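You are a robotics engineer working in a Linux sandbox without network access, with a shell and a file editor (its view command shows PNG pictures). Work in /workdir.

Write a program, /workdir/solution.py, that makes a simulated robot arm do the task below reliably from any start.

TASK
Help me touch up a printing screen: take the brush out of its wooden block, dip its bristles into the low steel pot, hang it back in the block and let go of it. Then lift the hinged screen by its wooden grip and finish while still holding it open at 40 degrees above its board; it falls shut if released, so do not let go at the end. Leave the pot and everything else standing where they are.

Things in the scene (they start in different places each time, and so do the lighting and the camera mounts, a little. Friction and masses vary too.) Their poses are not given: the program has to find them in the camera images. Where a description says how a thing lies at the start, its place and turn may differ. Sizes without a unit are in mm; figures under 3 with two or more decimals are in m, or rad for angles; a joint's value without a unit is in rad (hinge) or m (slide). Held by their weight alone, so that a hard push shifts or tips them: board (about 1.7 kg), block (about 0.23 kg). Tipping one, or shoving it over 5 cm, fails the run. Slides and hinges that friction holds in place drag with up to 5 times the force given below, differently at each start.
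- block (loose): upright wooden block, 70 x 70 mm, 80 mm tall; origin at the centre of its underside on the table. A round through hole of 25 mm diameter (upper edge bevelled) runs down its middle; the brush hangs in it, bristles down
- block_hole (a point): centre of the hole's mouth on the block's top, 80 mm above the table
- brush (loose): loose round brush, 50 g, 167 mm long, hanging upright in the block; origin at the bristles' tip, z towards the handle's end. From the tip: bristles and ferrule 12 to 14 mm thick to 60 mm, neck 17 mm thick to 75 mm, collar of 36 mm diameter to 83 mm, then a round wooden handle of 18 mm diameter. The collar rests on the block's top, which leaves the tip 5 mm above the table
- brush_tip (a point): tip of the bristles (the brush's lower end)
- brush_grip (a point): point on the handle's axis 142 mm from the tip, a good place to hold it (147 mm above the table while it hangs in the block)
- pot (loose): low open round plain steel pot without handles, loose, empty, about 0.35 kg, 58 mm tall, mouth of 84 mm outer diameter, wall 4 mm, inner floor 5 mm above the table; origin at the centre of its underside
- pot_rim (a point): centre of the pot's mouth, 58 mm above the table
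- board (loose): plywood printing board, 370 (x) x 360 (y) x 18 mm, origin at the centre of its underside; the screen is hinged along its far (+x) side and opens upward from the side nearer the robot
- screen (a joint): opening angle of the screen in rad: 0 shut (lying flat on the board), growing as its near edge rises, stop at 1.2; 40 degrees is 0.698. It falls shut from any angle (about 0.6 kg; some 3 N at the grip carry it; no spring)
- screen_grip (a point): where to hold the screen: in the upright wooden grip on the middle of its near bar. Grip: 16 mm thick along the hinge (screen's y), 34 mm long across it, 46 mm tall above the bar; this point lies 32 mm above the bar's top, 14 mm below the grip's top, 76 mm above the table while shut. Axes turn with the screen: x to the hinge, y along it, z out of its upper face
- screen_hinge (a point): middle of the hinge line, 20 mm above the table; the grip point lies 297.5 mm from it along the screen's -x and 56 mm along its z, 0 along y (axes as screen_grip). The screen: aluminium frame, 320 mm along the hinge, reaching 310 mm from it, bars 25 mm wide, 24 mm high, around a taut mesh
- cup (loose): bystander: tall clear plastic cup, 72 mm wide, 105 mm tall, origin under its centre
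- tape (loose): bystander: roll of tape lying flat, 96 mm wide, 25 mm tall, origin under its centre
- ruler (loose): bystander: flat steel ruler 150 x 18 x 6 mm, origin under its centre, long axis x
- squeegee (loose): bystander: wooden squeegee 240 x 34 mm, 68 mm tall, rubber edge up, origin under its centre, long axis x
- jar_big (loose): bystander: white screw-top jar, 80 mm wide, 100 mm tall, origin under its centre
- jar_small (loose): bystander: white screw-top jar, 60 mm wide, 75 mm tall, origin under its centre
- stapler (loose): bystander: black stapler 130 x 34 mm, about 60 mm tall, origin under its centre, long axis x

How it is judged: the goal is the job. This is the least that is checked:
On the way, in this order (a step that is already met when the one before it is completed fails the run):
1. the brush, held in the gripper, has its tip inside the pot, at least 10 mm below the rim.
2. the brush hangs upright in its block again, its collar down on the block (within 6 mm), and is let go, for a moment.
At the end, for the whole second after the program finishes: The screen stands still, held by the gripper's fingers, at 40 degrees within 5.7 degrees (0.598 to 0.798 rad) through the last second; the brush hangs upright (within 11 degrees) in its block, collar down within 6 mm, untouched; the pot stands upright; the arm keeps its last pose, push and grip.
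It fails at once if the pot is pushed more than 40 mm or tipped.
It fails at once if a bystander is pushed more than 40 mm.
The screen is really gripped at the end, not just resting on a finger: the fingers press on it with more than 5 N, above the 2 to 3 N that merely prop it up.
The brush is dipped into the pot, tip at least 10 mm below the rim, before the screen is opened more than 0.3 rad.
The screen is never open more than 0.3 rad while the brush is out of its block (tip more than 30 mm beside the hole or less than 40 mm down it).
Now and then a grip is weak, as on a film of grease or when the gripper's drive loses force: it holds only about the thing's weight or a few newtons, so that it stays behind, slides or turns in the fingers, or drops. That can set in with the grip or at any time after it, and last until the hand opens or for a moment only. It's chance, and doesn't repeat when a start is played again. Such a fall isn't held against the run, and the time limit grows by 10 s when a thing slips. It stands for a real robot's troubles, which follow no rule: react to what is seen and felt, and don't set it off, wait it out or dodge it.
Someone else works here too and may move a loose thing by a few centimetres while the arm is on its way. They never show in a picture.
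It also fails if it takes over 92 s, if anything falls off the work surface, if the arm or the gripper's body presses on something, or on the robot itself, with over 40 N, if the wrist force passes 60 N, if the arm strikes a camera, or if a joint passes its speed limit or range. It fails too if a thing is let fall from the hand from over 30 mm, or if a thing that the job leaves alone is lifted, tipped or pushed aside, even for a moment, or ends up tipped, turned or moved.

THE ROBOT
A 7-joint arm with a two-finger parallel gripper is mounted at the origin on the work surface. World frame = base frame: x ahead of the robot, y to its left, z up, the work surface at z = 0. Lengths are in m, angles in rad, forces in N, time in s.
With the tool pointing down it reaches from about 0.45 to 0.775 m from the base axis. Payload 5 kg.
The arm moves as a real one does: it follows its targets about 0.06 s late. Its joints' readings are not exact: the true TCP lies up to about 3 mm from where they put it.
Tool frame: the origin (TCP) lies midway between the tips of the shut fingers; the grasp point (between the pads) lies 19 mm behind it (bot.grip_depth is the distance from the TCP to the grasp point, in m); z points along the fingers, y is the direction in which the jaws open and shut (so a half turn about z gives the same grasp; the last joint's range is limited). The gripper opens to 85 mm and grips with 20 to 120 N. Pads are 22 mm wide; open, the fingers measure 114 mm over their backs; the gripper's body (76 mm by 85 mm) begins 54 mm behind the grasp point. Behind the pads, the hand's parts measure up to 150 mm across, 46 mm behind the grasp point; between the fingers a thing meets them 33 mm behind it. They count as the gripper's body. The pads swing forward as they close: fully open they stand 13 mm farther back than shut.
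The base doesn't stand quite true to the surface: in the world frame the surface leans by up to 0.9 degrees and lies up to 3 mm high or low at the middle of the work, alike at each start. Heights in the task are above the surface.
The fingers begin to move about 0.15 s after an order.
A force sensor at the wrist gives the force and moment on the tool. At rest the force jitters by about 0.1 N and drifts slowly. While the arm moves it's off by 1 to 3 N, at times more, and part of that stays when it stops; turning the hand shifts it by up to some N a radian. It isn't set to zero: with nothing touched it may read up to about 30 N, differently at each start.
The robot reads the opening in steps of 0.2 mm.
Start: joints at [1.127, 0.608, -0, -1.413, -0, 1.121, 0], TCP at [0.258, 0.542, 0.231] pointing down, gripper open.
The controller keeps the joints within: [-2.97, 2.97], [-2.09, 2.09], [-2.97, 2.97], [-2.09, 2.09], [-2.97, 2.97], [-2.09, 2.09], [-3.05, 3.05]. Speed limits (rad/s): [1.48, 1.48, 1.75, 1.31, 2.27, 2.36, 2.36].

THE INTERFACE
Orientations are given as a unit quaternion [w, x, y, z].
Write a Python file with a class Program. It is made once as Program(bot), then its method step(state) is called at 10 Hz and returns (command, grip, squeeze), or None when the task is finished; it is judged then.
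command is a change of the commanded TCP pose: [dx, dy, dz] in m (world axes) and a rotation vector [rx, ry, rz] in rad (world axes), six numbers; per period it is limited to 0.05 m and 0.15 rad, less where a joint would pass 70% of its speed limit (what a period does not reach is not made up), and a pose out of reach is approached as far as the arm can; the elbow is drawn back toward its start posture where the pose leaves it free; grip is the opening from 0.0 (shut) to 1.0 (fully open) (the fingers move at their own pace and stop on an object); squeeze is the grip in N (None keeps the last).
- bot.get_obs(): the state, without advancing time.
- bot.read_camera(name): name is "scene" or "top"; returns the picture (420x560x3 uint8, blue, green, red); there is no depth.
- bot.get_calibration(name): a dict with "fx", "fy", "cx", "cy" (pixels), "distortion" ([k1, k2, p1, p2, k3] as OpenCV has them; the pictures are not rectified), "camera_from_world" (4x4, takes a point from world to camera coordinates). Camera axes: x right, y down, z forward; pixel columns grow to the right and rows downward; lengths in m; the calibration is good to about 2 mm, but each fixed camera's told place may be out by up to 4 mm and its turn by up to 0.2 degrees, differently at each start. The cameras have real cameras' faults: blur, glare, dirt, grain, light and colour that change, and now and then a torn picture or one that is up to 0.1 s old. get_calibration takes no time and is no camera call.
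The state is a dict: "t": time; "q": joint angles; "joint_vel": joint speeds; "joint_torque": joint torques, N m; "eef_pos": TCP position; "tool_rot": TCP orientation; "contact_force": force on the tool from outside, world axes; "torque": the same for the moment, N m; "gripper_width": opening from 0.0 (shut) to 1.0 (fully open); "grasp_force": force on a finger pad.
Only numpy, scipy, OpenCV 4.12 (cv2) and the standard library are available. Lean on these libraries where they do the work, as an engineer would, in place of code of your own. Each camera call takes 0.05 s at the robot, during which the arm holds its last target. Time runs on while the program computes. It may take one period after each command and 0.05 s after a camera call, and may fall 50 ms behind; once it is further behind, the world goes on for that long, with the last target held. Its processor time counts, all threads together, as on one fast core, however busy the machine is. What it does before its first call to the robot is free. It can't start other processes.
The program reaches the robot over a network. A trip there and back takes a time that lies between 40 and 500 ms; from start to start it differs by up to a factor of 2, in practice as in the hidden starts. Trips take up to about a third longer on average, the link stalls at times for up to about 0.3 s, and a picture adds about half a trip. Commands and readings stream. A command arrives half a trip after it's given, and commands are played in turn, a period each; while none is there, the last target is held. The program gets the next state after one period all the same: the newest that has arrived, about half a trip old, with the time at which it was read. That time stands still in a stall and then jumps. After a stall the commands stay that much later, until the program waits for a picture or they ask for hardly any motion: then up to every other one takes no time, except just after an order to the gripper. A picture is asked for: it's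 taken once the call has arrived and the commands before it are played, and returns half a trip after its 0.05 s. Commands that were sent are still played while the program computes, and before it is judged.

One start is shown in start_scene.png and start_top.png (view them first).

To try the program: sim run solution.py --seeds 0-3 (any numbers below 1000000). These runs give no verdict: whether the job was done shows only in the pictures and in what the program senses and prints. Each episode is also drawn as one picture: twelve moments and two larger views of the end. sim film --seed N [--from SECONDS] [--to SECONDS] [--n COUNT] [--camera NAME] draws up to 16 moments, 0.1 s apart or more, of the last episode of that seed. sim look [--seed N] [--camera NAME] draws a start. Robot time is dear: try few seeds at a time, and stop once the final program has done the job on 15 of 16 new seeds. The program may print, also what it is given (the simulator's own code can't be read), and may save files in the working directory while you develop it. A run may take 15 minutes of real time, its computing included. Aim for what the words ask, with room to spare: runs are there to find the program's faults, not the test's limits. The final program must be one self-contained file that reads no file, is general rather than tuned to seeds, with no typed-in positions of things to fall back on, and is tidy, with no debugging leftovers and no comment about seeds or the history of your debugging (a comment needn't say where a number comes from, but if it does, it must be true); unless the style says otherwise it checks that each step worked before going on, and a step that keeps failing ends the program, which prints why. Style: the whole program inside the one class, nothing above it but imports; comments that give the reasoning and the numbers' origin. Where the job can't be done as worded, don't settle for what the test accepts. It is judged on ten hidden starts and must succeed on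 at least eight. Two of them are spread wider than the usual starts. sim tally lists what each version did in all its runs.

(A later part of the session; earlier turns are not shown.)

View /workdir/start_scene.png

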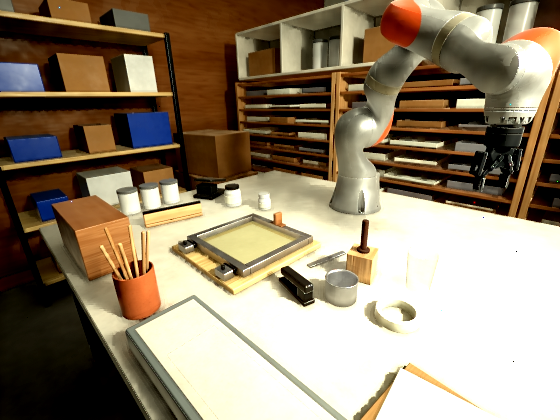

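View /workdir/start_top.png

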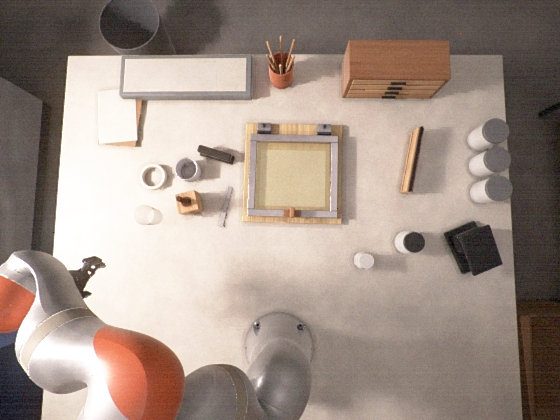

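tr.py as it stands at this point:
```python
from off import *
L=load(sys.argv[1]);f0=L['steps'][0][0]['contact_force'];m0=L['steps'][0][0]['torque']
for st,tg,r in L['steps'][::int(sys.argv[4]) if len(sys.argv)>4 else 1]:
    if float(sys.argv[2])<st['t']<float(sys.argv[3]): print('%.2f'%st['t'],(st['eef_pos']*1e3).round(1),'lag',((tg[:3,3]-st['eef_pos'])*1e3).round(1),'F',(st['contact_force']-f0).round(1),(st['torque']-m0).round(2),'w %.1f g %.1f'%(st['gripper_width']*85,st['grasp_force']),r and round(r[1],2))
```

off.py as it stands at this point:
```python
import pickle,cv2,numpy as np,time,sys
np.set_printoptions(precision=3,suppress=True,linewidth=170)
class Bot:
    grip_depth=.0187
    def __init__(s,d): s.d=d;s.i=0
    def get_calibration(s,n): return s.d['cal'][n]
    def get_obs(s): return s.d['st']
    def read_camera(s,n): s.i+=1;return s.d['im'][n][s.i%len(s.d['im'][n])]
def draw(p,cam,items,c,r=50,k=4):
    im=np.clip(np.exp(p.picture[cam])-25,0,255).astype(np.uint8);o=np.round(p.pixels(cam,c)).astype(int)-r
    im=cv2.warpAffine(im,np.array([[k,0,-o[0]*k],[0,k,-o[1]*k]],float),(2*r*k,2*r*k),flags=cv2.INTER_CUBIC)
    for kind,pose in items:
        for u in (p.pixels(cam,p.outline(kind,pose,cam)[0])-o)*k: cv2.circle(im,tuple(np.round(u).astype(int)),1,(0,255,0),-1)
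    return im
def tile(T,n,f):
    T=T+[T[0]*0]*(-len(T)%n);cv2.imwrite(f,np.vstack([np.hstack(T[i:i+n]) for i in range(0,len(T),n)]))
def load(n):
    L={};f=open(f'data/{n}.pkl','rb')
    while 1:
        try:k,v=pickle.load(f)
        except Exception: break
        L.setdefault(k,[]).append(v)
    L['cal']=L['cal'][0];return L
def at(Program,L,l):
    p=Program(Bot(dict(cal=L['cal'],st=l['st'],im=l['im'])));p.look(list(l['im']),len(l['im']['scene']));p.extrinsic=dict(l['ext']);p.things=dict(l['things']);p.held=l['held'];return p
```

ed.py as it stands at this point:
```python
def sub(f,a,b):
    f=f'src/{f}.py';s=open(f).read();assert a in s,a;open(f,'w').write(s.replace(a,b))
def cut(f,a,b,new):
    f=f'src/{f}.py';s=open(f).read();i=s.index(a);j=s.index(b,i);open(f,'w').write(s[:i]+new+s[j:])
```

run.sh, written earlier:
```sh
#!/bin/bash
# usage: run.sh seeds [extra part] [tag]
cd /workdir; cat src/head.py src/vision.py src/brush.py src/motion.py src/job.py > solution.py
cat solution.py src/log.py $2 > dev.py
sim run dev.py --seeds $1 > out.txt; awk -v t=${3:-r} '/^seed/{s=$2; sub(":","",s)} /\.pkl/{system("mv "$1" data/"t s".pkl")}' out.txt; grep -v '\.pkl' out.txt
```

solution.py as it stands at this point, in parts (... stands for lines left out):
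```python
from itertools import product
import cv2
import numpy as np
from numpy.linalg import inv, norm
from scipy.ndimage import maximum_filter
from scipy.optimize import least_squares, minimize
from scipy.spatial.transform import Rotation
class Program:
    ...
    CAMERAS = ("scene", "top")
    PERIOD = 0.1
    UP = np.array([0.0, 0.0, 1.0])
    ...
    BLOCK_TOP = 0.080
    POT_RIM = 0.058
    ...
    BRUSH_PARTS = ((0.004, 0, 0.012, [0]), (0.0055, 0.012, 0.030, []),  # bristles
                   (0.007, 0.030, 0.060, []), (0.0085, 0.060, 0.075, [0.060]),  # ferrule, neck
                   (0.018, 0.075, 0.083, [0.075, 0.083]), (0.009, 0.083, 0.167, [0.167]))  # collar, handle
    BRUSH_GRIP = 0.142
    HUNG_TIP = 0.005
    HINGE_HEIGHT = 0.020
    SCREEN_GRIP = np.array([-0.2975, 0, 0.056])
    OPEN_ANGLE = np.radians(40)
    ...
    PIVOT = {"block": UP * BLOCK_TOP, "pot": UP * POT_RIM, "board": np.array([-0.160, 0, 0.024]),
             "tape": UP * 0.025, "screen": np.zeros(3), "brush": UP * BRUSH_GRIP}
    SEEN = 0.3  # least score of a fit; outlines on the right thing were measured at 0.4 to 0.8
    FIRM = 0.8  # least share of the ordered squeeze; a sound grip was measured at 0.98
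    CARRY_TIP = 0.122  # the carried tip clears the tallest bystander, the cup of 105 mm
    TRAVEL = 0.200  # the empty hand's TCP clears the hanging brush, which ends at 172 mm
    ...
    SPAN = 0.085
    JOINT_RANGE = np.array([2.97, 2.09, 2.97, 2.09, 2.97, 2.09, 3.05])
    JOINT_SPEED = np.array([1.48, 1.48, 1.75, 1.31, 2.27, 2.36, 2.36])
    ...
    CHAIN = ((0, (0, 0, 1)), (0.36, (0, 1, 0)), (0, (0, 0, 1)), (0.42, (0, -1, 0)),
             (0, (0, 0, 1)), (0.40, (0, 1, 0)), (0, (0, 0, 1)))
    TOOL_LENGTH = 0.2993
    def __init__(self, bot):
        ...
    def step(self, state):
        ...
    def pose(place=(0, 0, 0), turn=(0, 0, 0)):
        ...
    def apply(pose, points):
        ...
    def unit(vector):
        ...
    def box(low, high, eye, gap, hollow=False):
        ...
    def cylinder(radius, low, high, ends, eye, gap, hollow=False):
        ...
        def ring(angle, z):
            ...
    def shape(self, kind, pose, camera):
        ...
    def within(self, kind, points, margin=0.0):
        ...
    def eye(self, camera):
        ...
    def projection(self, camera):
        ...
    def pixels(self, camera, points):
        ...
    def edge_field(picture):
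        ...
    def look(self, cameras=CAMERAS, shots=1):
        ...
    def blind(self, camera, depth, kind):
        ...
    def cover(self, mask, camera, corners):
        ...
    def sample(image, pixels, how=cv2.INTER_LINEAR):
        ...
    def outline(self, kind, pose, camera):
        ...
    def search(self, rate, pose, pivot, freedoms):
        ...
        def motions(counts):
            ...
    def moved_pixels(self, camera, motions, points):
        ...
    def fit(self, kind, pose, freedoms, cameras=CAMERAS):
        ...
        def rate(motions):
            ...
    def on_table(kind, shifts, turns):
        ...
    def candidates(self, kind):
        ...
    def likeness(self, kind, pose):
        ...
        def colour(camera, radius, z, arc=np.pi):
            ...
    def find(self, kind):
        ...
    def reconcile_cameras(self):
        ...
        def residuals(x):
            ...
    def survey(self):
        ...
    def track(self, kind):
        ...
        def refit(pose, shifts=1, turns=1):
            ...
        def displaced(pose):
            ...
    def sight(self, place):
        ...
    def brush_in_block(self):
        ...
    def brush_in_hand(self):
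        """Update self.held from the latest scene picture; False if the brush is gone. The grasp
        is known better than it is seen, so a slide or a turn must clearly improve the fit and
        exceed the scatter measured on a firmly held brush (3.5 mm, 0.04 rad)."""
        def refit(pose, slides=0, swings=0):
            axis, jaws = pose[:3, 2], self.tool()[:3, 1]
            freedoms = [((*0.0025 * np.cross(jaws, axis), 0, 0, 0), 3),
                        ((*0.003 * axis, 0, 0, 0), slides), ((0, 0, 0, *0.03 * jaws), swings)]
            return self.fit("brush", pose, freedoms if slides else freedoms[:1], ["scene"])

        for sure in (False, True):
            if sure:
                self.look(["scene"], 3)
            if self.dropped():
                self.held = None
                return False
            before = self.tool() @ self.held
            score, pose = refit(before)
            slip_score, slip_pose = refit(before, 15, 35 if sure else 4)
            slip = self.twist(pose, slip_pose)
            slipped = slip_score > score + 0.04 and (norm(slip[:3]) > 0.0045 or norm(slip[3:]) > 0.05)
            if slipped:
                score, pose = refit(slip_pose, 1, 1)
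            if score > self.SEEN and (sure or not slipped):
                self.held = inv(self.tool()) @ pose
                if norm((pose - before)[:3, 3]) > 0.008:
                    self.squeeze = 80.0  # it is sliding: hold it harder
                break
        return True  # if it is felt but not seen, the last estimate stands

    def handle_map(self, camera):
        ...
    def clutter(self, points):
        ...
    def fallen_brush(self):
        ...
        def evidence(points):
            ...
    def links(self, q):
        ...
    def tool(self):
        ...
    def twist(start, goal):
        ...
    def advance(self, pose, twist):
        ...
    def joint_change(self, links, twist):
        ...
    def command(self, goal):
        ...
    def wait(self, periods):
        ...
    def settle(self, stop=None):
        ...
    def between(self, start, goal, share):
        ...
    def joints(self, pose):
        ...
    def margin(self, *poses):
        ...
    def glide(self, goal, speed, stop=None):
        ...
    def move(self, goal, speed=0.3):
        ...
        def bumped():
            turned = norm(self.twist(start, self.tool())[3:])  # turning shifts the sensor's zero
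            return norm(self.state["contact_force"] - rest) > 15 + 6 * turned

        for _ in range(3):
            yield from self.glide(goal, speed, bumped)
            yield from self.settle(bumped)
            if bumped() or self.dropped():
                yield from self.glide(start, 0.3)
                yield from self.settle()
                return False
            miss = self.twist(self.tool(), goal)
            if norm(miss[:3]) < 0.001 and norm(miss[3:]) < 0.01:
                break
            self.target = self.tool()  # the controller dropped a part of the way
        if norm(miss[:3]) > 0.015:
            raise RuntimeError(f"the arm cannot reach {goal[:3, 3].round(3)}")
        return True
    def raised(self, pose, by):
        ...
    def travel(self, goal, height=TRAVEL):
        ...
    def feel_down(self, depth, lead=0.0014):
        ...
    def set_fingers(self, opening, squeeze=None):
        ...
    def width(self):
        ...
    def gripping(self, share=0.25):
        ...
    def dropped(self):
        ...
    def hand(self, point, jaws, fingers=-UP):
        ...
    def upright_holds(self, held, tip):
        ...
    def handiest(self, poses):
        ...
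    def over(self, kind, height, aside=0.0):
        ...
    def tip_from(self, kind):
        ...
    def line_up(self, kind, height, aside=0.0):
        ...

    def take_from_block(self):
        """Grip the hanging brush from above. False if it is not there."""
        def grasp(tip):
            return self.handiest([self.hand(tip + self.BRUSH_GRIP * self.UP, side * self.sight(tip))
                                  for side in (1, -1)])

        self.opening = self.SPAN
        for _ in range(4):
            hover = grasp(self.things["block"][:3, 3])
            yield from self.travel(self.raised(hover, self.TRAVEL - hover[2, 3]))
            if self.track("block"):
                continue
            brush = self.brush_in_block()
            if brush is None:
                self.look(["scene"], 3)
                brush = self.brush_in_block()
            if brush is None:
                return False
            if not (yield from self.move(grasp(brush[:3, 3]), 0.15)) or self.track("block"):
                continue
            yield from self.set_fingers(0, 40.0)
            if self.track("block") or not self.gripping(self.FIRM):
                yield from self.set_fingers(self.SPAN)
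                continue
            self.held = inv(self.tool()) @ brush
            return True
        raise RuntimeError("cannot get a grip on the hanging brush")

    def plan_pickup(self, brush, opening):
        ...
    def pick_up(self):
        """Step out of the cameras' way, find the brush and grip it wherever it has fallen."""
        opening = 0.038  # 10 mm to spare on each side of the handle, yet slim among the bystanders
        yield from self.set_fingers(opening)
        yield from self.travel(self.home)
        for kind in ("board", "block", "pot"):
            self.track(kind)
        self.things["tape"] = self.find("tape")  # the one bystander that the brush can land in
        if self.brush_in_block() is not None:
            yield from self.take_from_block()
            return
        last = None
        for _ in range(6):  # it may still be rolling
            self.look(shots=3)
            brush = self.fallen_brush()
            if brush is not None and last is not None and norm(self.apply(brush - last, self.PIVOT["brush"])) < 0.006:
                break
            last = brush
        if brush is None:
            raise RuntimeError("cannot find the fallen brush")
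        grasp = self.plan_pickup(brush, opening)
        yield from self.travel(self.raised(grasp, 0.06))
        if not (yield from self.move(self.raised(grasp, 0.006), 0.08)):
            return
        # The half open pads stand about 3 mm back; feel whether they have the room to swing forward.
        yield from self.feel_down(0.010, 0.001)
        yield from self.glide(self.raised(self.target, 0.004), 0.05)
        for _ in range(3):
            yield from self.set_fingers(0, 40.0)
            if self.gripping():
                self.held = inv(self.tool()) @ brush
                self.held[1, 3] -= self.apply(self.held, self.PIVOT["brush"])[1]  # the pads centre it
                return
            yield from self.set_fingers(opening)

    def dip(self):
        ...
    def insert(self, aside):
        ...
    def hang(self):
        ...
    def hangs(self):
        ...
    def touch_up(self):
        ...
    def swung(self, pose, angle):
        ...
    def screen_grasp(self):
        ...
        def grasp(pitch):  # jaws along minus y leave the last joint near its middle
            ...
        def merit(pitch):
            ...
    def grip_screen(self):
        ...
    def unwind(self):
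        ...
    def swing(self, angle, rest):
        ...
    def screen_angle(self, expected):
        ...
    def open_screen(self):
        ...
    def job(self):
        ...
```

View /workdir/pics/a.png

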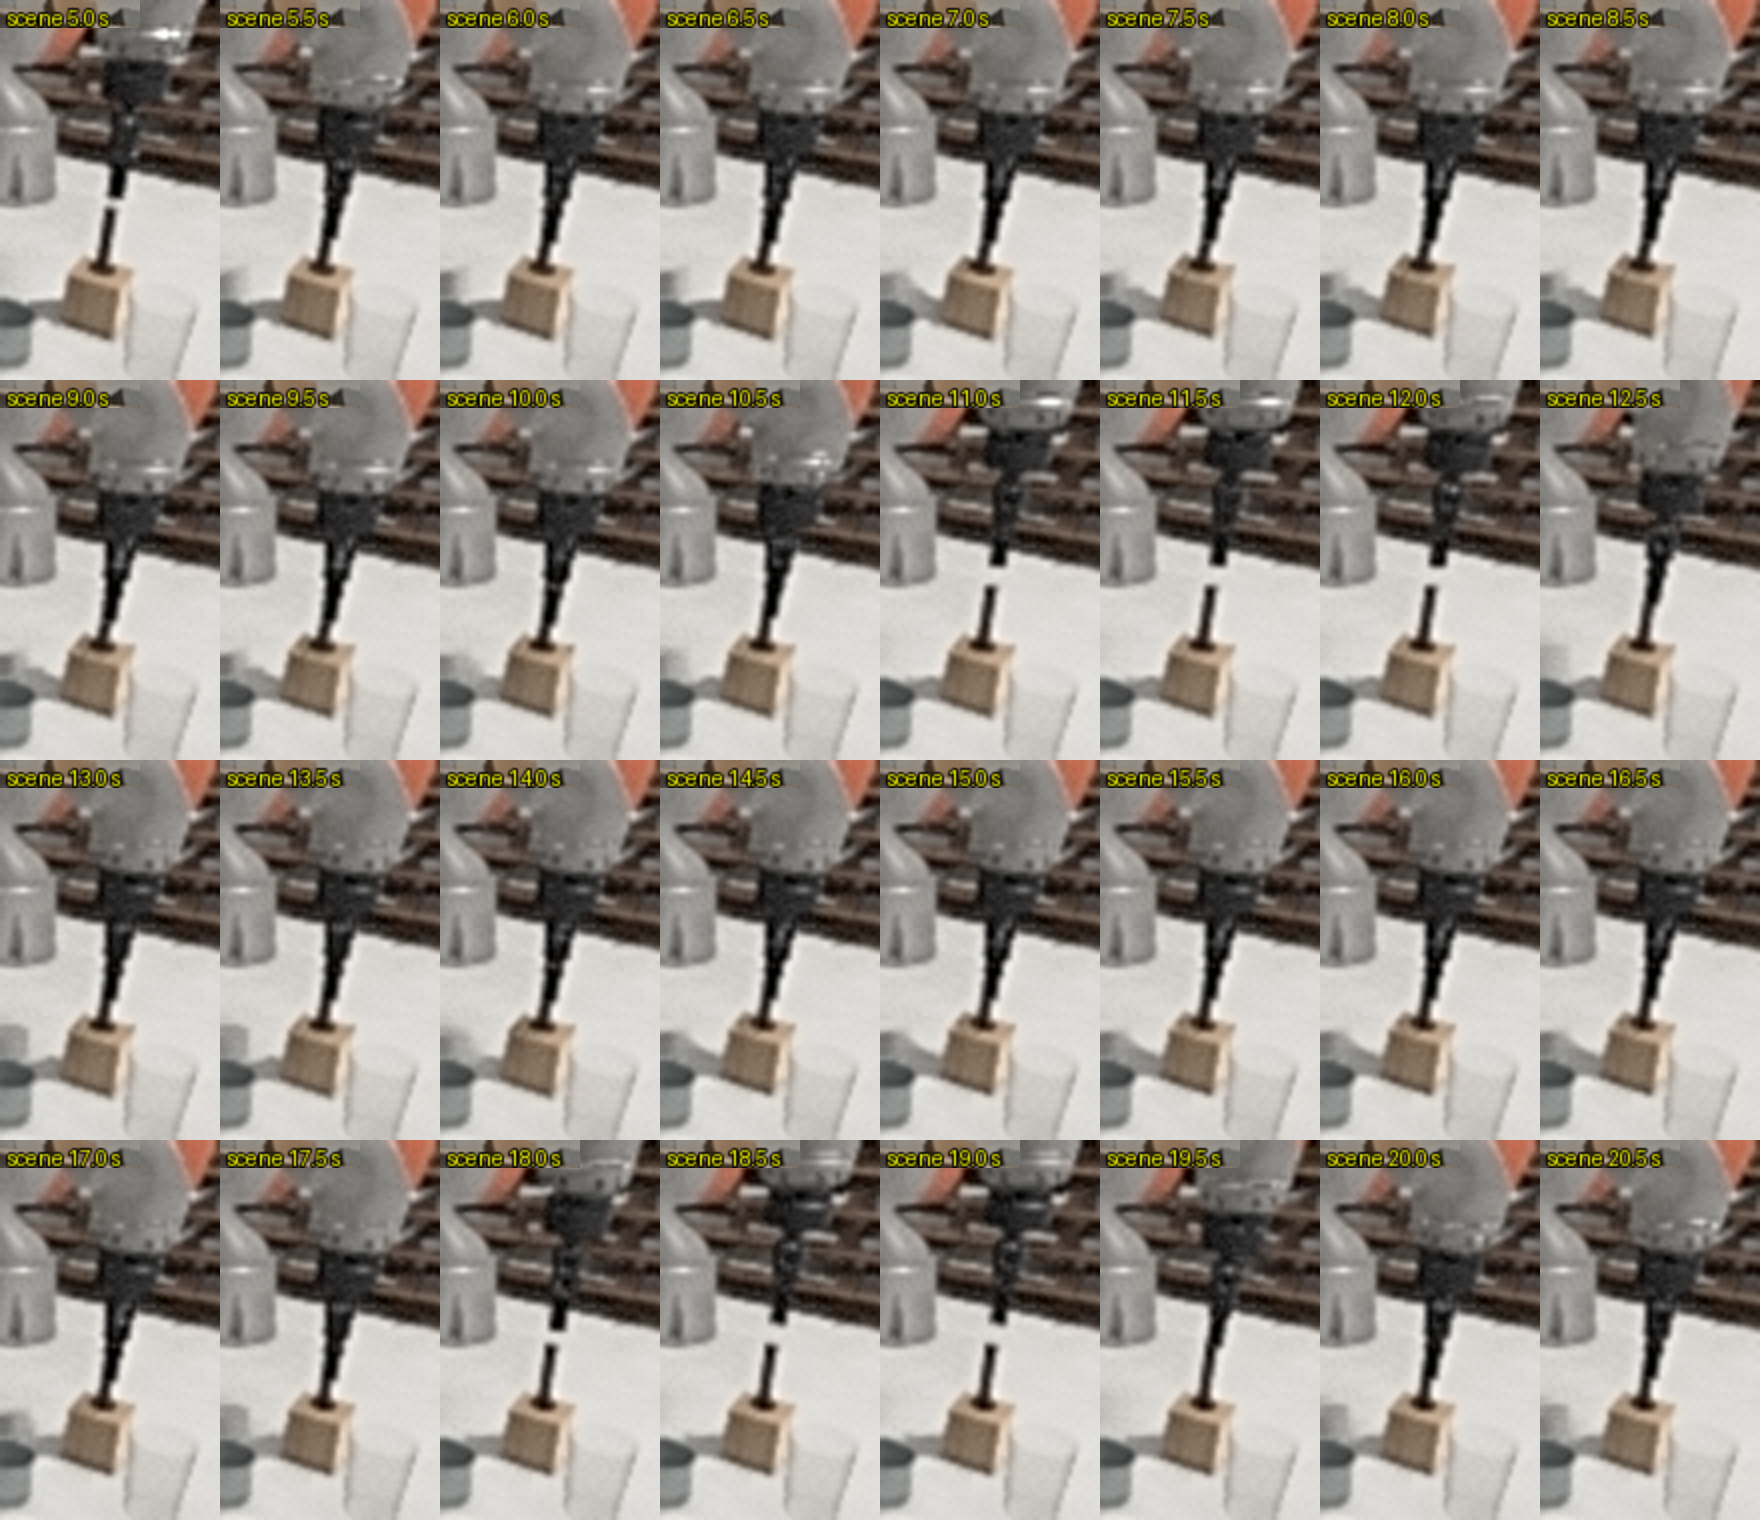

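```bash
cd /workdir; cp solution.py v11.py; cat > src/short.py <<'E'
def job(s):
    s.survey();yield from s.take_from_block()
Base.job=job
E
./run.sh 110 src/short.py; ./run.sh 102 src/short.py; python3 tr.py r110 6 11 2; python3 - <<'E'
from off import *
from solution import Program
T=[]
for n in('r110','r102','r17'):
  L=load(n)
  for l in L['looks'][1:(9 if n!='r17' else 4)]:
    p=at(Program,L,l);B=L['looks'][1]['things']['block'];b=p.things['block'];j=p.sight(B[:3,3]);R=np.c_[j,np.cross(p.UP,j)]
    print(n,'%.1f'%l['st']['t'],len(l['im']['scene']),'w%.0f'%(p.width()*1e3),[ (lambda r:(round(float(r[0]),2),((r[1]-B)[:3,3]@R*1e3).round(1)))(p.fit('block',b,p.on_table('block',3,1),[c])) for c in l['im']],((l['st']['eef_pos']-B[:3,3])@R*1e3).round(1))
    if n=='r110':T.append(np.vstack([draw(p,c,[],B[:3,3]+[0,0,.08],28,7) for c in p.CAMERAS]))
tile(T,4,'pics/a.png')
E
```

View /workdir/pics/a.png

```text
seed 110: ran (30.47 s, 1.0 s of it while the program computed)
  peaks (forces smoothed over 0.04 s; joint_speed as a share of its limit): {'wrist_N': 2.88, 'joint_speed': 0.56}
  printed:
    1.5 survey {'board': (np.float64(0.55), [0.774, -0.107, 0.017]), 'block': (np.float64(0.51), [0.386, 0.389, -0.002]), 'pot': (np.float64(0.59), [0.542, 0.334, 0.0])}
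    4.4 track block 0.55 [0. 0.]
    4.4 brush_in_block 0.8 [-0.3  0.7  5. ]
    6.2 track block 0.55 [0. 0.]
    9.2 track block 0.54 [-6.7 -1.9] MOVED
    11.6 track block 0.54 [0. 0.]
    11.6 brush_in_block 0.78 [-0.1  0.2  5. ]
    13.3 track block 0.54 [0. 0.]
    16.3 track block 0.54 [-5.6 -1.3] MOVED
    18.7 track block 0.53 [0. 0.]
    18.7 brush_in_block 0.79 [ 0. -0.  5.]
    20.5 track block 0.53 [0. 0.]
    23.5 track block 0.54 [-4.7 -1.9] MOVED
    25.9 track block 0.53 [0. 0.]
    25.9 brush_in_block 0.79 [-0.   0.1  5. ]
    27.6 track block 0.53 [0. 0.]
    29.1 track block 0.54 [0. 0.]
    Done: the brush is dipped and hung back, and the screen is held open.
seed 110 drawn, picture: /workdir/pics/film_67_110.png
1 run
seed 102: ran (9.77 s, 0.97 s of it while the program computed)
  peaks (forces smoothed over 0.04 s; joint_speed as a share of its limit): {'wrist_N': 1.36, 'joint_speed': 0.44}
  printed:
    1.5 survey {'board': (np.float64(0.6), [0.712, -0.131, 0.02]), 'block': (np.float64(0.63), [0.58, 0.339, 0.002]), 'pot': (np.float64(0.52), [0.374, 0.24, 0.0])}
    5.4 track block 0.61 [0. 0.]
    5.4 brush_in_block 0.72 [ 0.4 -0.7  5. ]
    7.0 track block 0.63 [0. 0.]
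    8.4 track block 0.59 [0. 0.]
    Done: the brush is dipped and hung back, and the screen is held open.
seed 102 drawn, picture: /workdir/pics/film_68_102.png
1 run
6.25 [386.2 389.4 125.8] lag [0. 0. 0.] F [ 0.4  0.5 -0.1] [-0.05  0.    0.14] w 85.0 g 0.0 0.0
6.44 [386.2 389.4 125.8] lag [-0. -0.  0.] F [ 0.2  0.7 -0.3] [-0.04  0.02  0.13] w 85.0 g 0.0 0.0
6.64 [386.2 389.4 125.8] lag [0. 0. 0.] F [0.3 0.5 0. ] [-0.05  0.01  0.13] w 58.8 g 0.0 0.0
6.85 [386.2 389.4 125.8] lag [-0. -0. -0.] F [0.5 0.6 0. ] [-0.04 -0.02  0.13] w 26.7 g 0.1 0.0
7.04 [386.2 389.4 125.8] lag [0. 0. 0.] F [ 0.3  0.9 -0.7] [-0.06 -0.    0.15] w 17.0 g 39.0 1.0
9.44 [386.2 389.3 125.8] lag [-0.  0.  0.] F [ 0.4  0.8 -0.4] [-0.05 -0.    0.15] w 17.0 g 39.0 1.0
9.64 [386.2 389.4 125.8] lag [0. 0. 0.] F [0.2 0.7 0.2] [-0.08  0.    0.14] w 31.5 g 0.0 1.0
9.83 [386.2 389.4 125.8] lag [ 0. -0.  0.] F [ 0.2  1.  -0. ] [-0.05 -0.02  0.15] w 59.7 g 0.0 1.0
10.04 [386.2 389.4 125.8] lag [ 0.  -0.   7.7] F [0.3 0.7 0.1] [-0.04  0.01  0.14] w 84.9 g 0.0 1.0
10.23 [386.1 389.3 126.6] lag [ 0.1  0.1 47.3] F [ 0.5  0.6 -2.6] [-0.06  0.01  0.13] w 85.0 g 0.0 1.0
10.44 [386.1 389.3 154.6] lag [ 0.1  0.1 45.4] F [ 1.2  0.9 -1.1] [-0.07  0.01  0.13] w 85.0 g 0.0 1.0
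10.63 [386.4 389.6 192. ] lag [-6.6 -2.8  8. ] F [0.2 1.  3.6] [-0.04  0.01  0.14] w 85.0 g 0.0 1.0
10.83 [382.9 388.1 200.1] lag [-3.2 -1.3 -0.1] F [ 0.2  0.7 -0.2] [-0.05  0.    0.14] w 85.0 g 0.0 1.0
r110 4.4 1 w85 [(0.53, array([ 2.8, -0.2])), (0.6, array([0.5, 1.1]))] [-0.  0.]
r110 6.2 1 w85 [(0.53, array([2.7, 0.2])), (0.59, array([0., 1.]))] [-0.   0.8]
r110 7.6 1 w17 [(0.53, array([-3.9, -0. ])), (0.58, array([-8.3, -0. ]))] [-0.   0.8]
r110 9.2 3 w17 [(0.53, array([-5.2, -0.2])), (0.58, array([-8.1, -0.3]))] [-0.   0.8]
r110 11.6 1 w85 [(0.51, array([-4.8,  0.3])), (0.58, array([-7.5, -0.5]))] [-6.9  0.5]
r110 13.3 1 w85 [(0.52, array([-4.9,  0.4])), (0.57, array([-7. ,  1.3]))] [-6.9  0.7]
r110 14.7 1 w17 [(0.55, array([-9.9,  0.3])), (0.58, array([-13.2,   1.3]))] [-7.   0.7]
r110 16.3 3 w17 [(0.54, array([-10.1,   0.4])), (0.58, array([-13.1,   1.2]))] [-6.9  0.7]
r102 5.4 1 w85 [(0.7, array([ 0. , -0.4])), (0.48, array([2.8, 1.2]))] [ 0. -0.]
r102 7.0 1 w85 [(0.75, array([ 0. , -0.2])), (0.44, array([2.7, 1.2]))] [-0.  -0.8]
r102 8.4 1 w17 [(0.69, array([ 0.2, -0.1])), (0.43, array([1.1, 2.4]))] [ 0.1 -0.8]
r17 4.5 1 w85 [(0.67, array([-1.6,  0.1])), (0.57, array([ -5.5, -12.6]))] [-0. -0.]
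r17 6.1 1 w85 [(0.66, array([-1.3,  0. ])), (0.59, array([ -1.9, -14.8]))] [-0.  -0.3]
r17 7.5 1 w17 [(0.66, array([-1.7,  0.2])), (0.59, array([ -1.9, -14.7]))] [-0.  -0.3]
```

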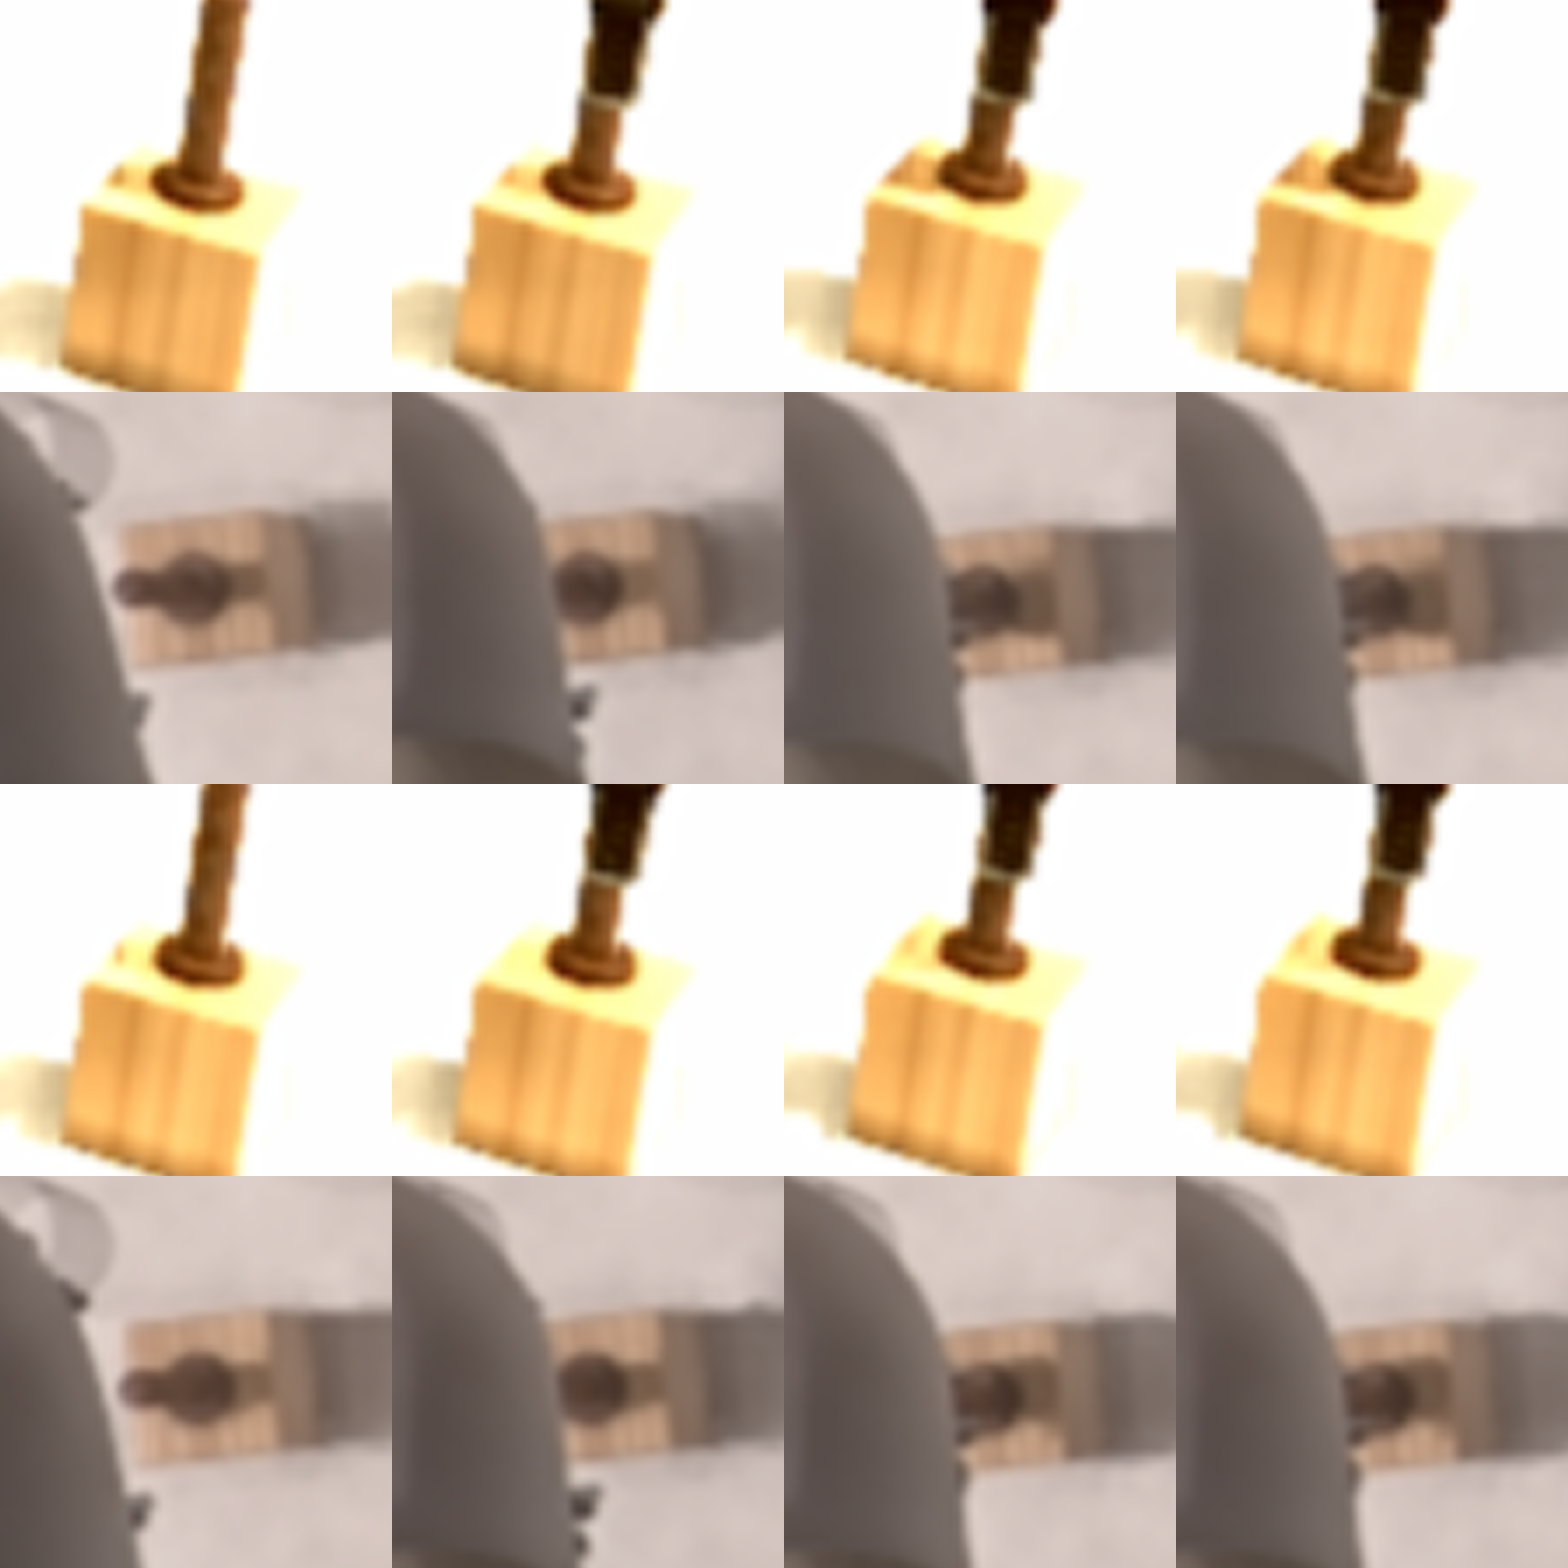

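```bash
cd /workdir; python3 - <<'E'
from ed import *
cut('job','''            yield from self.set_fingers(0, 40.0)
            if self.track("block") or''','''            return True
        raise RuntimeError("cannot get a grip on the hanging''','''            before = self.things["block"]
            yield from self.set_fingers(0, 40.0)
            # Cameras and arm may disagree by up to some 10 mm, and closing nudges brush and block by
            # that much. Noting where both are now makes the hand return to where it drew the brush out.
            self.track("block")
            self.things["block"] = self.fit("block", self.things["block"], self.on_table("block", 1, 1))[1]
            nudge = (self.things["block"] - before)[:3, 3]
            if norm(nudge) > 0.015 or not self.gripping(self.FIRM):
                yield from self.set_fingers(self.SPAN)
                continue
            self.held = inv(self.tool()) @ self.pose(nudge) @ brush
''')
sub('job','''        self.opening = self.SPAN
        for _ in range(4):''','''        self.opening = self.SPAN
        for _ in range(5):''')
E
./run.sh 109-110 | grep -v 'track.*\]$'
```

```text
seed 109: ran (45.37 s, 1.07 s of it while the program computed)
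  peaks (forces smoothed over 0.04 s; joint_speed as a share of its limit): {'wrist_N': 17.51, 'joint_speed': 0.61}
  printed:
    1.6 survey {'board': (np.float64(0.59), [0.679, -0.235, 0.018]), 'block': (np.float64(0.56), [0.325, 0.302, -0.001]), 'pot': (np.float64(0.65), [0.528, 0.407, 0.0])}
    4.9 brush_in_block 0.81 [-0.3  0.6  5. ]
    11.4 brush_in_hand 0.67 [  0.2  -0.  123.3] [-0. -0. -1.] w17.0 g39
    13.4 brush_in_hand 0.54 [  0.3  -0.  123.3] [-0. -0. -1.] w17.0 g39
    16.9 brush_in_hand 0.55 [  0.6  -0.  123.3] [-0. -0. -1.] w17.0 g39
    18.1 brush_in_hand 0.67 [  1.   -0.  123.3] [-0. -0. -1.] w17.0 g39
    22.3 feel 14.9 None
    22.6 brush_in_hand 0.6 [  0.6  -0.  123.3] [-0. -0. -1.] w17.0 g39
    28.6 feel 17.0 None
    29.1 feel 0.7 [-0.667  0.038  5.281]
    31.2 brush_in_block 0.82 [ 0.2 -0.5  5. ]
    43.2 screen_angle 0.6 hand 0.698 seen 0.7102124013417213 w15.1 g49
    44.0 screen_angle 0.6 hand 0.698 seen 0.7103393544667215 w15.1 g49
    Done: the brush is dipped and hung back, and the screen is held open.
seed 110: ran (44.73 s, 1.01 s of it while the program computed)
  peaks (forces smoothed over 0.04 s; joint_speed as a share of its limit): {'wrist_N': 14.2, 'joint_speed': 0.56}
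  printed:
    1.5 survey {'board': (np.float64(0.55), [0.774, -0.107, 0.017]), 'block': (np.float64(0.51), [0.386, 0.389, -0.002]), 'pot': (np.float64(0.59), [0.542, 0.334, 0.0])}
    4.5 brush_in_block 0.8 [-0.3  0.7  5. ]
    9.3 track block 0.54 [-6.6 -1.9] MOVED
    11.9 brush_in_hand 0.64 [  0.2  -6.7 123.3] [-0. -0. -1.] w17.0 g39
    13.8 brush_in_hand 0.53 [ -0.3  -6.7 123.3] [-0. -0. -1.] w17.0 g39
    16.4 brush_in_hand 0.59 [  0.7  -6.7 123.3] [-0. -0. -1.] w17.0 g39
    17.5 brush_in_hand 0.65 [  0.3  -6.7 123.3] [-0. -0. -1.] w17.0 g39
    21.5 feel 14.8 None
    21.8 brush_in_hand 0.61 [  0.2  -6.7 123.3] [-0. -0. -1.] w17.0 g39
    27.6 feel 16.9 None
    29.5 feel 4.8 [ 0.002 -1.043  6.566]
    31.4 brush_in_block 0.79 [ 0.1 -0.2  5. ]
    42.6 screen_angle 0.5 hand 0.698 seen 0.6895160888959664 w15.1 g49
    43.4 screen_angle 0.5 hand 0.698 seen 0.6895160888959664 w15.1 g49
    Done: the brush is dipped and hung back, and the screen is held open.
seed 109 drawn, picture: /workdir/pics/film_70_109.png
seed 110 drawn, picture: /workdir/pics/film_70_110.png
2 run
```

```bash
cd /workdir; python3 tr.py r109 6.8 8.6 3; python3 tr.py r109 24 30 3; sim run solution.py --seeds 200-207 | grep -v 'drawn\|printed'
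```

```text
7.10 [325.2 303.  127.7] lag [ 0. -0.  0.] F [-0.3 -0.5  0.1] [ 0.26 -0.15 -0.16] w 74.1 g 0.0 0.0
7.40 [325.2 303.  127.7] lag [0. 0. 0.] F [-0.3 -0.6  0.2] [ 0.26 -0.13 -0.17] w 29.5 g 0.0 0.0
8.27 [325.2 302.9 127.7] lag [ 0.   0.  23.3] F [-0.3 -0.6 -0.6] [ 0.28 -0.11 -0.15] w 17.0 g 38.9 0.0
8.57 [325.1 302.8 150.5] lag [ 0.1  0.1 71.5] F [ 0.7 -0.6 -3.5] [ 0.28 -0.12 -0.16] w 17.0 g 38.9 0.0
24.01 [325.9 301.4 160.5] lag [-0.  -0.  -8.5] F [ 0.5  0.1 -1.2] [ 0.26 -0.14 -0.19] w 17.0 g 39.0 0.0
24.31 [325.9 301.4 152.2] lag [-0.   0.  -3.5] F [-0.2 -0.5 -0.3] [ 0.29 -0.12 -0.16] w 17.0 g 39.0 0.0
24.61 [325.8 301.4 148.8] lag [ 0.   0.  -0.1] F [ 0.3 -0.6 -0.3] [ 0.27 -0.13 -0.16] w 17.0 g 39.0 0.0
24.91 [325.9 301.4 148.7] lag [-0.  -0.  -1.4] F [ 0.3 -0.7 -0.2] [ 0.28 -0.13 -0.16] w 17.0 g 39.0 0.0
25.21 [325.9 301.4 147.3] lag [ 0.   0.  -1.4] F [ 0.1 -0.7 -0.1] [ 0.26 -0.12 -0.16] w 17.0 g 39.0 0.0
25.51 [325.9 301.4 145.9] lag [ 0.   0.  -1.4] F [ 0.  -0.1 -0. ] [ 0.28 -0.11 -0.17] w 17.0 g 39.0 0.0
25.81 [325.9 301.4 144.5] lag [ 0.   0.  -1.4] F [-0.   0.  -0.1] [ 0.27 -0.12 -0.19] w 17.0 g 39.0 0.0
26.11 [325.8 301.4 143.1] lag [ 0.  -0.  -1.4] F [ 0.1 -0.4 -0.2] [ 0.27 -0.11 -0.17] w 17.0 g 39.0 0.0
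26.41 [325.9 301.4 141.7] lag [-0.   0.  -1.4] F [ 0.2 -0.5  0. ] [ 0.26 -0.13 -0.16] w 17.0 g 39.0 0.0
26.71 [325.9 301.4 140.4] lag [ 0.   0.  -1.4] F [-0.3 -0.5 -0. ] [ 0.27 -0.1  -0.17] w 17.0 g 39.0 0.0
27.01 [325.8 301.4 139. ] lag [ 0.   0.  -1.4] F [-0.1 -0.3 -0.3] [ 0.28 -0.12 -0.18] w 17.0 g 39.0 0.0
27.31 [325.9 301.4 137.6] lag [ 0.   0.  -1.4] F [-0.1 -0.2 -0.8] [ 0.28 -0.12 -0.16] w 17.0 g 39.0 0.0
27.61 [325.9 301.4 136.2] lag [-0.   0.  -1.4] F [ 0.1 -0.2 -0.6] [ 0.28 -0.12 -0.18] w 17.0 g 39.0 0.0
27.91 [325.9 301.4 134.9] lag [-0.   0.  -1.4] F [ 0.5 -0.2 -0.3] [ 0.28 -0.12 -0.19] w 17.0 g 39.0 0.0
28.21 [325.9 301.4 133.5] lag [ 0.   0.  -1.4] F [ 0.  -0.2 -0.2] [ 0.27 -0.11 -0.19] w 17.0 g 39.0 0.0
28.51 [325.9 301.4 132.1] lag [ 0.   0.  -0.4] F [ 0.2 -0.1 -0.3] [ 0.29 -0.12 -0.16] w 17.0 g 39.0 0.0
28.81 [325.9 301.4 131.7] lag [ 0.  -0.  -0.8] F [ 0.1 -0.2 -0.2] [ 0.28 -0.12 -0.16] w 17.0 g 39.0 0.0
29.11 [325.9 301.5 131. ] lag [-0.1 -0.1  0.3] F [-1.5 -0.6 12.3] [ 0.14  0.3  -0.17] w 17.0 g 40.5 0.71
29.41 [325.9 301.4 131.3] lag [ 0. -0.  0.] F [-0.4 -0.5 -0.4] [ 0.27 -0.13 -0.18] w 17.0 g 39.2 0.71
29.71 [325.9 301.4 131.3] lag [-0.  -0.   7.2] F [-0.1 -0.4  0.2] [ 0.28 -0.13 -0.17] w 58.5 g 0.0 0.71
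seed 200: ran (39.7 s, 0.98 s of it while the program computed)
  peaks (forces smoothed over 0.04 s; joint_speed as a share of its limit): {'wrist_N': 21.23, 'joint_speed': 0.49}
    Done: the brush is dipped and hung back, and the screen is held open.
seed 201: ran (44.86 s, 0.91 s of it while the program computed)
  peaks (forces smoothed over 0.04 s; joint_speed as a share of its limit): {'wrist_N': 18.83, 'joint_speed': 0.55}
    Done: the brush is dipped and hung back, and the screen is held open.
seed 202: ran (39.82 s, 1.02 s of it while the program computed)
  peaks (forces smoothed over 0.04 s; joint_speed as a share of its limit): {'wrist_N': 13.97, 'joint_speed': 0.55}
    Done: the brush is dipped and hung back, and the screen is held open.
seed 203: ran (50.66 s, 1.25 s of it while the program computed)
  peaks (forces smoothed over 0.04 s; joint_speed as a share of its limit): {'wrist_N': 12.58, 'joint_speed': 0.55}; upsets: ['board was moved 23 mm at 36.5 s']
    Done: the brush is dipped and hung back, and the screen is held open.
seed 204: ran (39.97 s, 0.89 s of it while the program computed)
  peaks (forces smoothed over 0.04 s; joint_speed as a share of its limit): {'wrist_N': 21.08, 'joint_speed': 0.59}
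    Done: the brush is dipped and hung back, and the screen is held open.
seed 205: ran (49.11 s, 1.18 s of it while the program computed)
  peaks (forces smoothed over 0.04 s; joint_speed as a share of its limit): {'wrist_N': 27.99, 'joint_speed': 0.61}; upsets: ['board was moved 21 mm at 34.9 s']
    Done: the brush is dipped and hung back, and the screen is held open.
seed 206: ran (48.84 s, 1.18 s of it while the program computed)
  peaks (forces smoothed over 0.04 s; joint_speed as a share of its limit): {'wrist_N': 12.67, 'joint_speed': 0.59}; upsets: ['board was moved 22 mm at 35.0 s']
    Done: the brush is dipped and hung back, and the screen is held open.
seed 207: ran (43.93 s, 1.06 s of it while the program computed)
  peaks (forces smoothed over 0.04 s; joint_speed as a share of its limit): {'wrist_N': 10.14, 'joint_speed': 0.47}; upsets: ['board was moved 16 mm at 28.9 s']
    Done: the brush is dipped and hung back, and the screen is held open.
8 run
```

```bash
cd /workdir; sim run solution.py --seeds 208-215 | grep -v 'drawn\|printed'; python3 - <<'E'
from off import *
import glob
I=[cv2.imread(glob.glob(f'pics/film_*_{s}.png')[0]) for s in range(200,216)]
tile([cv2.putText(i[720:1070,680:1130].copy(),str(200+k),(5,25),0,.8,(0,255,255),2) for k,i in enumerate(I)],4,'pics/a.png')
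E
sim tally | tail -3
```

View /workdir/pics/a.png

```text
seed 208: ran (53.05 s, 0.94 s of it while the program computed)
  peaks (forces smoothed over 0.04 s; joint_speed as a share of its limit): {'wrist_N': 14.53, 'joint_speed': 0.59}
    Done: the brush is dipped and hung back, and the screen is held open.
seed 209: ran (40.38 s, 0.92 s of it while the program computed)
  peaks (forces smoothed over 0.04 s; joint_speed as a share of its limit): {'wrist_N': 13.2, 'joint_speed': 0.49}
    Done: the brush is dipped and hung back, and the screen is held open.
seed 210: ran (44.41 s, 1.07 s of it while the program computed)
  peaks (forces smoothed over 0.04 s; joint_speed as a share of its limit): {'wrist_N': 19.53, 'joint_speed': 0.5}; upsets: ['board was moved 23 mm at 30.9 s']
    Done: the brush is dipped and hung back, and the screen is held open.
seed 211: ran (45.97 s, 1.14 s of it while the program computed)
  peaks (forces smoothed over 0.04 s; joint_speed as a share of its limit): {'wrist_N': 13.59, 'joint_speed': 0.48}; upsets: ['board was moved 22 mm at 32.0 s']
    Done: the brush is dipped and hung back, and the screen is held open.
seed 212: ran (39.72 s, 1.02 s of it while the program computed)
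  peaks (forces smoothed over 0.04 s; joint_speed as a share of its limit): {'wrist_N': 20.04, 'joint_speed': 0.56}
    Done: the brush is dipped and hung back, and the screen is held open.
seed 213: ran (41.28 s, 0.92 s of it while the program computed)
  peaks (forces smoothed over 0.04 s; joint_speed as a share of its limit): {'wrist_N': 12.47, 'joint_speed': 0.49}
    Done: the brush is dipped and hung back, and the screen is held open.
seed 214: ran (48.63 s, 1.36 s of it while the program computed)
  peaks (forces smoothed over 0.04 s; joint_speed as a share of its limit): {'wrist_N': 11.29, 'joint_speed': 0.48}; upsets: ['board was moved 24 mm at 34.3 s']
    Done: the brush is dipped and hung back, and the screen is held open.
seed 215: ran (44.77 s, 1.2 s of it while the program computed)
  peaks (forces smoothed over 0.04 s; joint_speed as a share of its limit): {'wrist_N': 15.01, 'joint_speed': 0.61}; upsets: ['board was moved 25 mm at 30.7 s']
    Done: the brush is dipped and hung back, and the screen is held open.
8 run
version 12, dev.py: 2 runs, on seeds 102,110; peak wrist force 3 N, highest fall 0 mm, largest shift of a thing to be left alone 0 mm
version 13, dev.py: 2 runs, on seeds 109-110; peak wrist force 18 N, highest fall 0 mm, largest shift of a thing to be left alone 0 mm
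version 14, solution.py as it stands: 16 runs, on seeds 200-215; peak wrist force 28 N, highest fall 0 mm, largest shift of a thing to be left alone 0 mm
```

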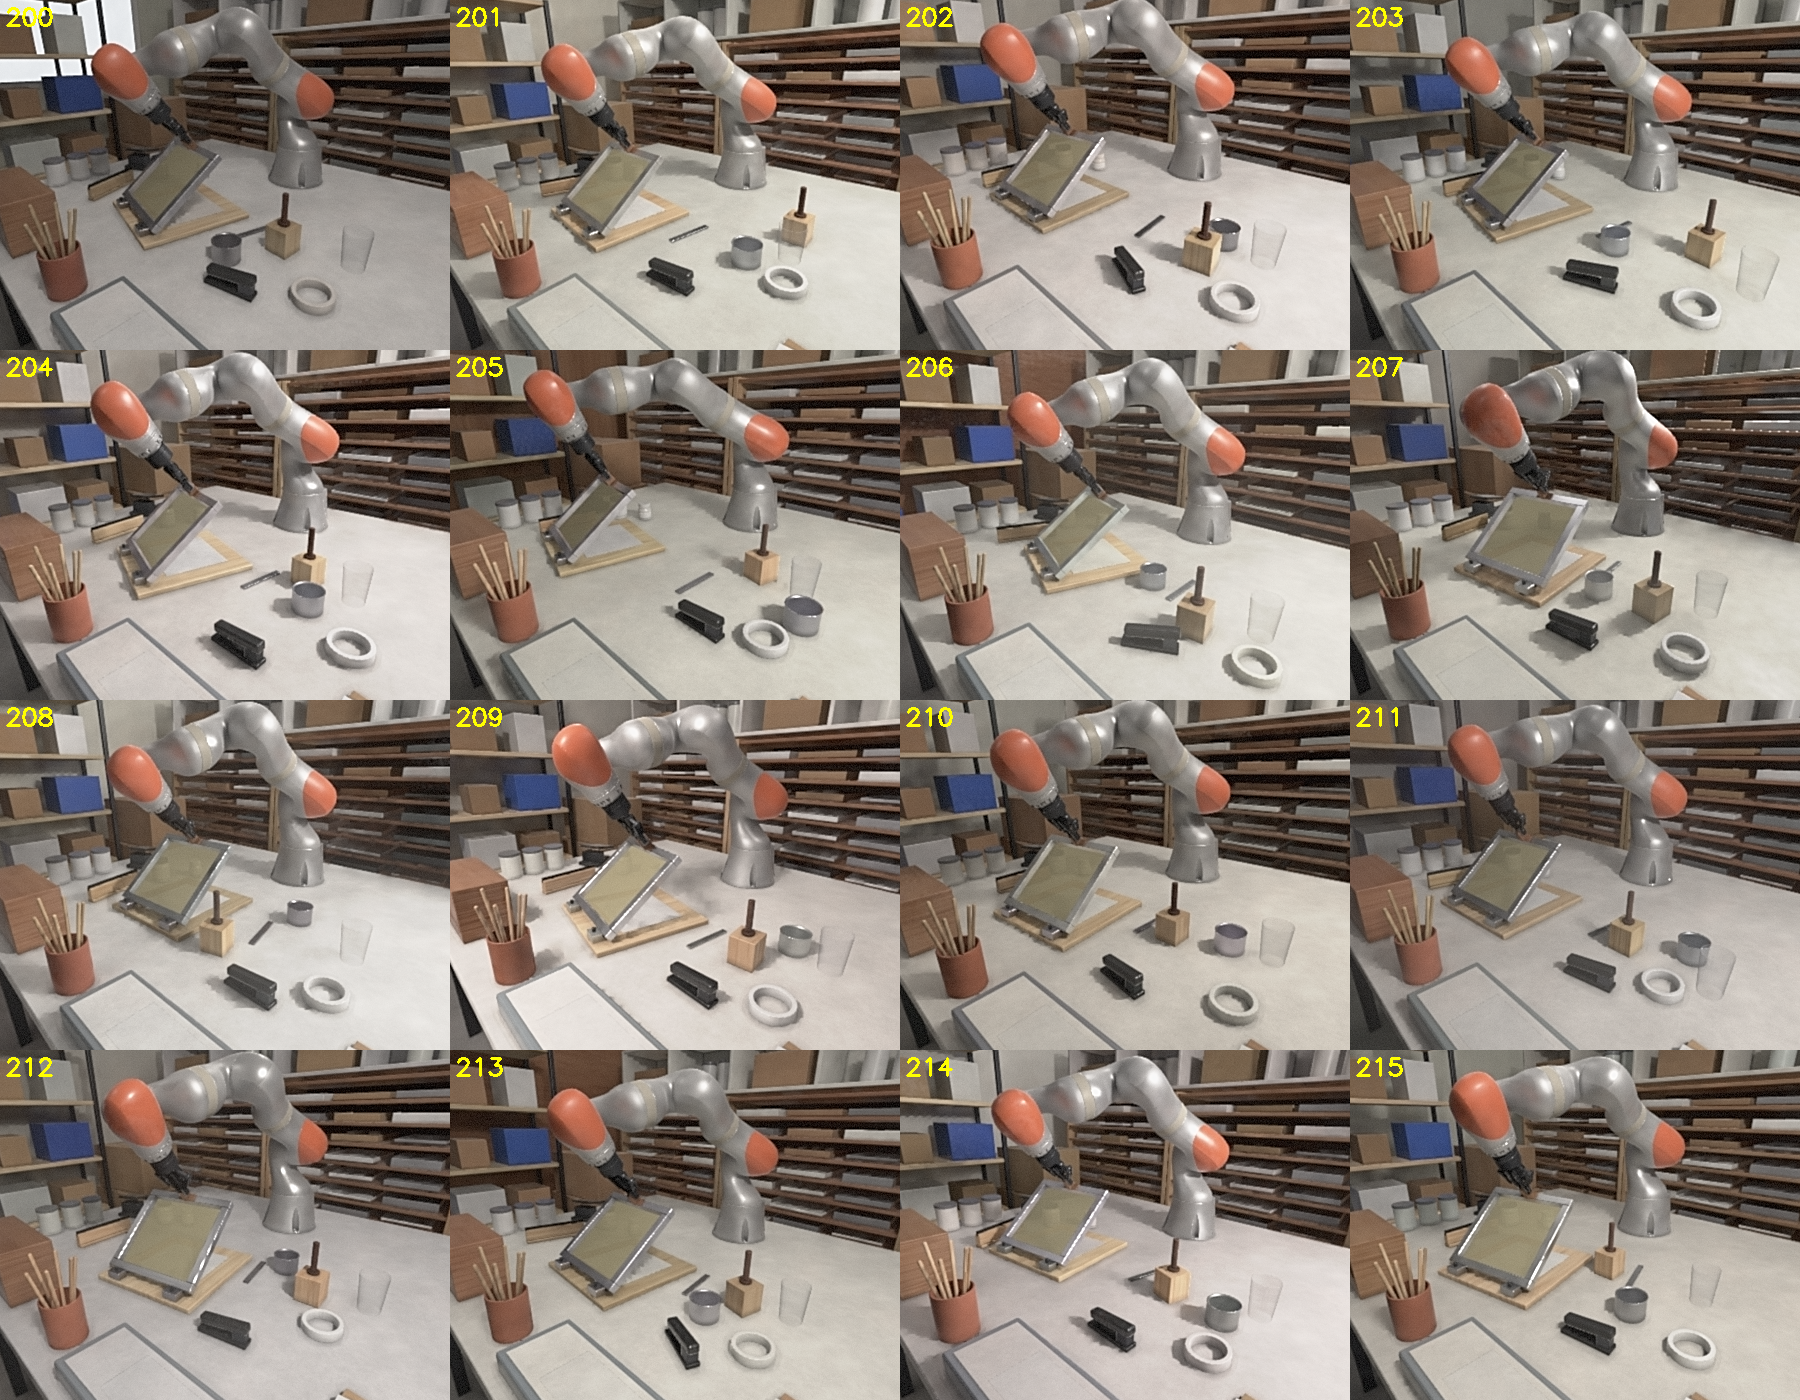

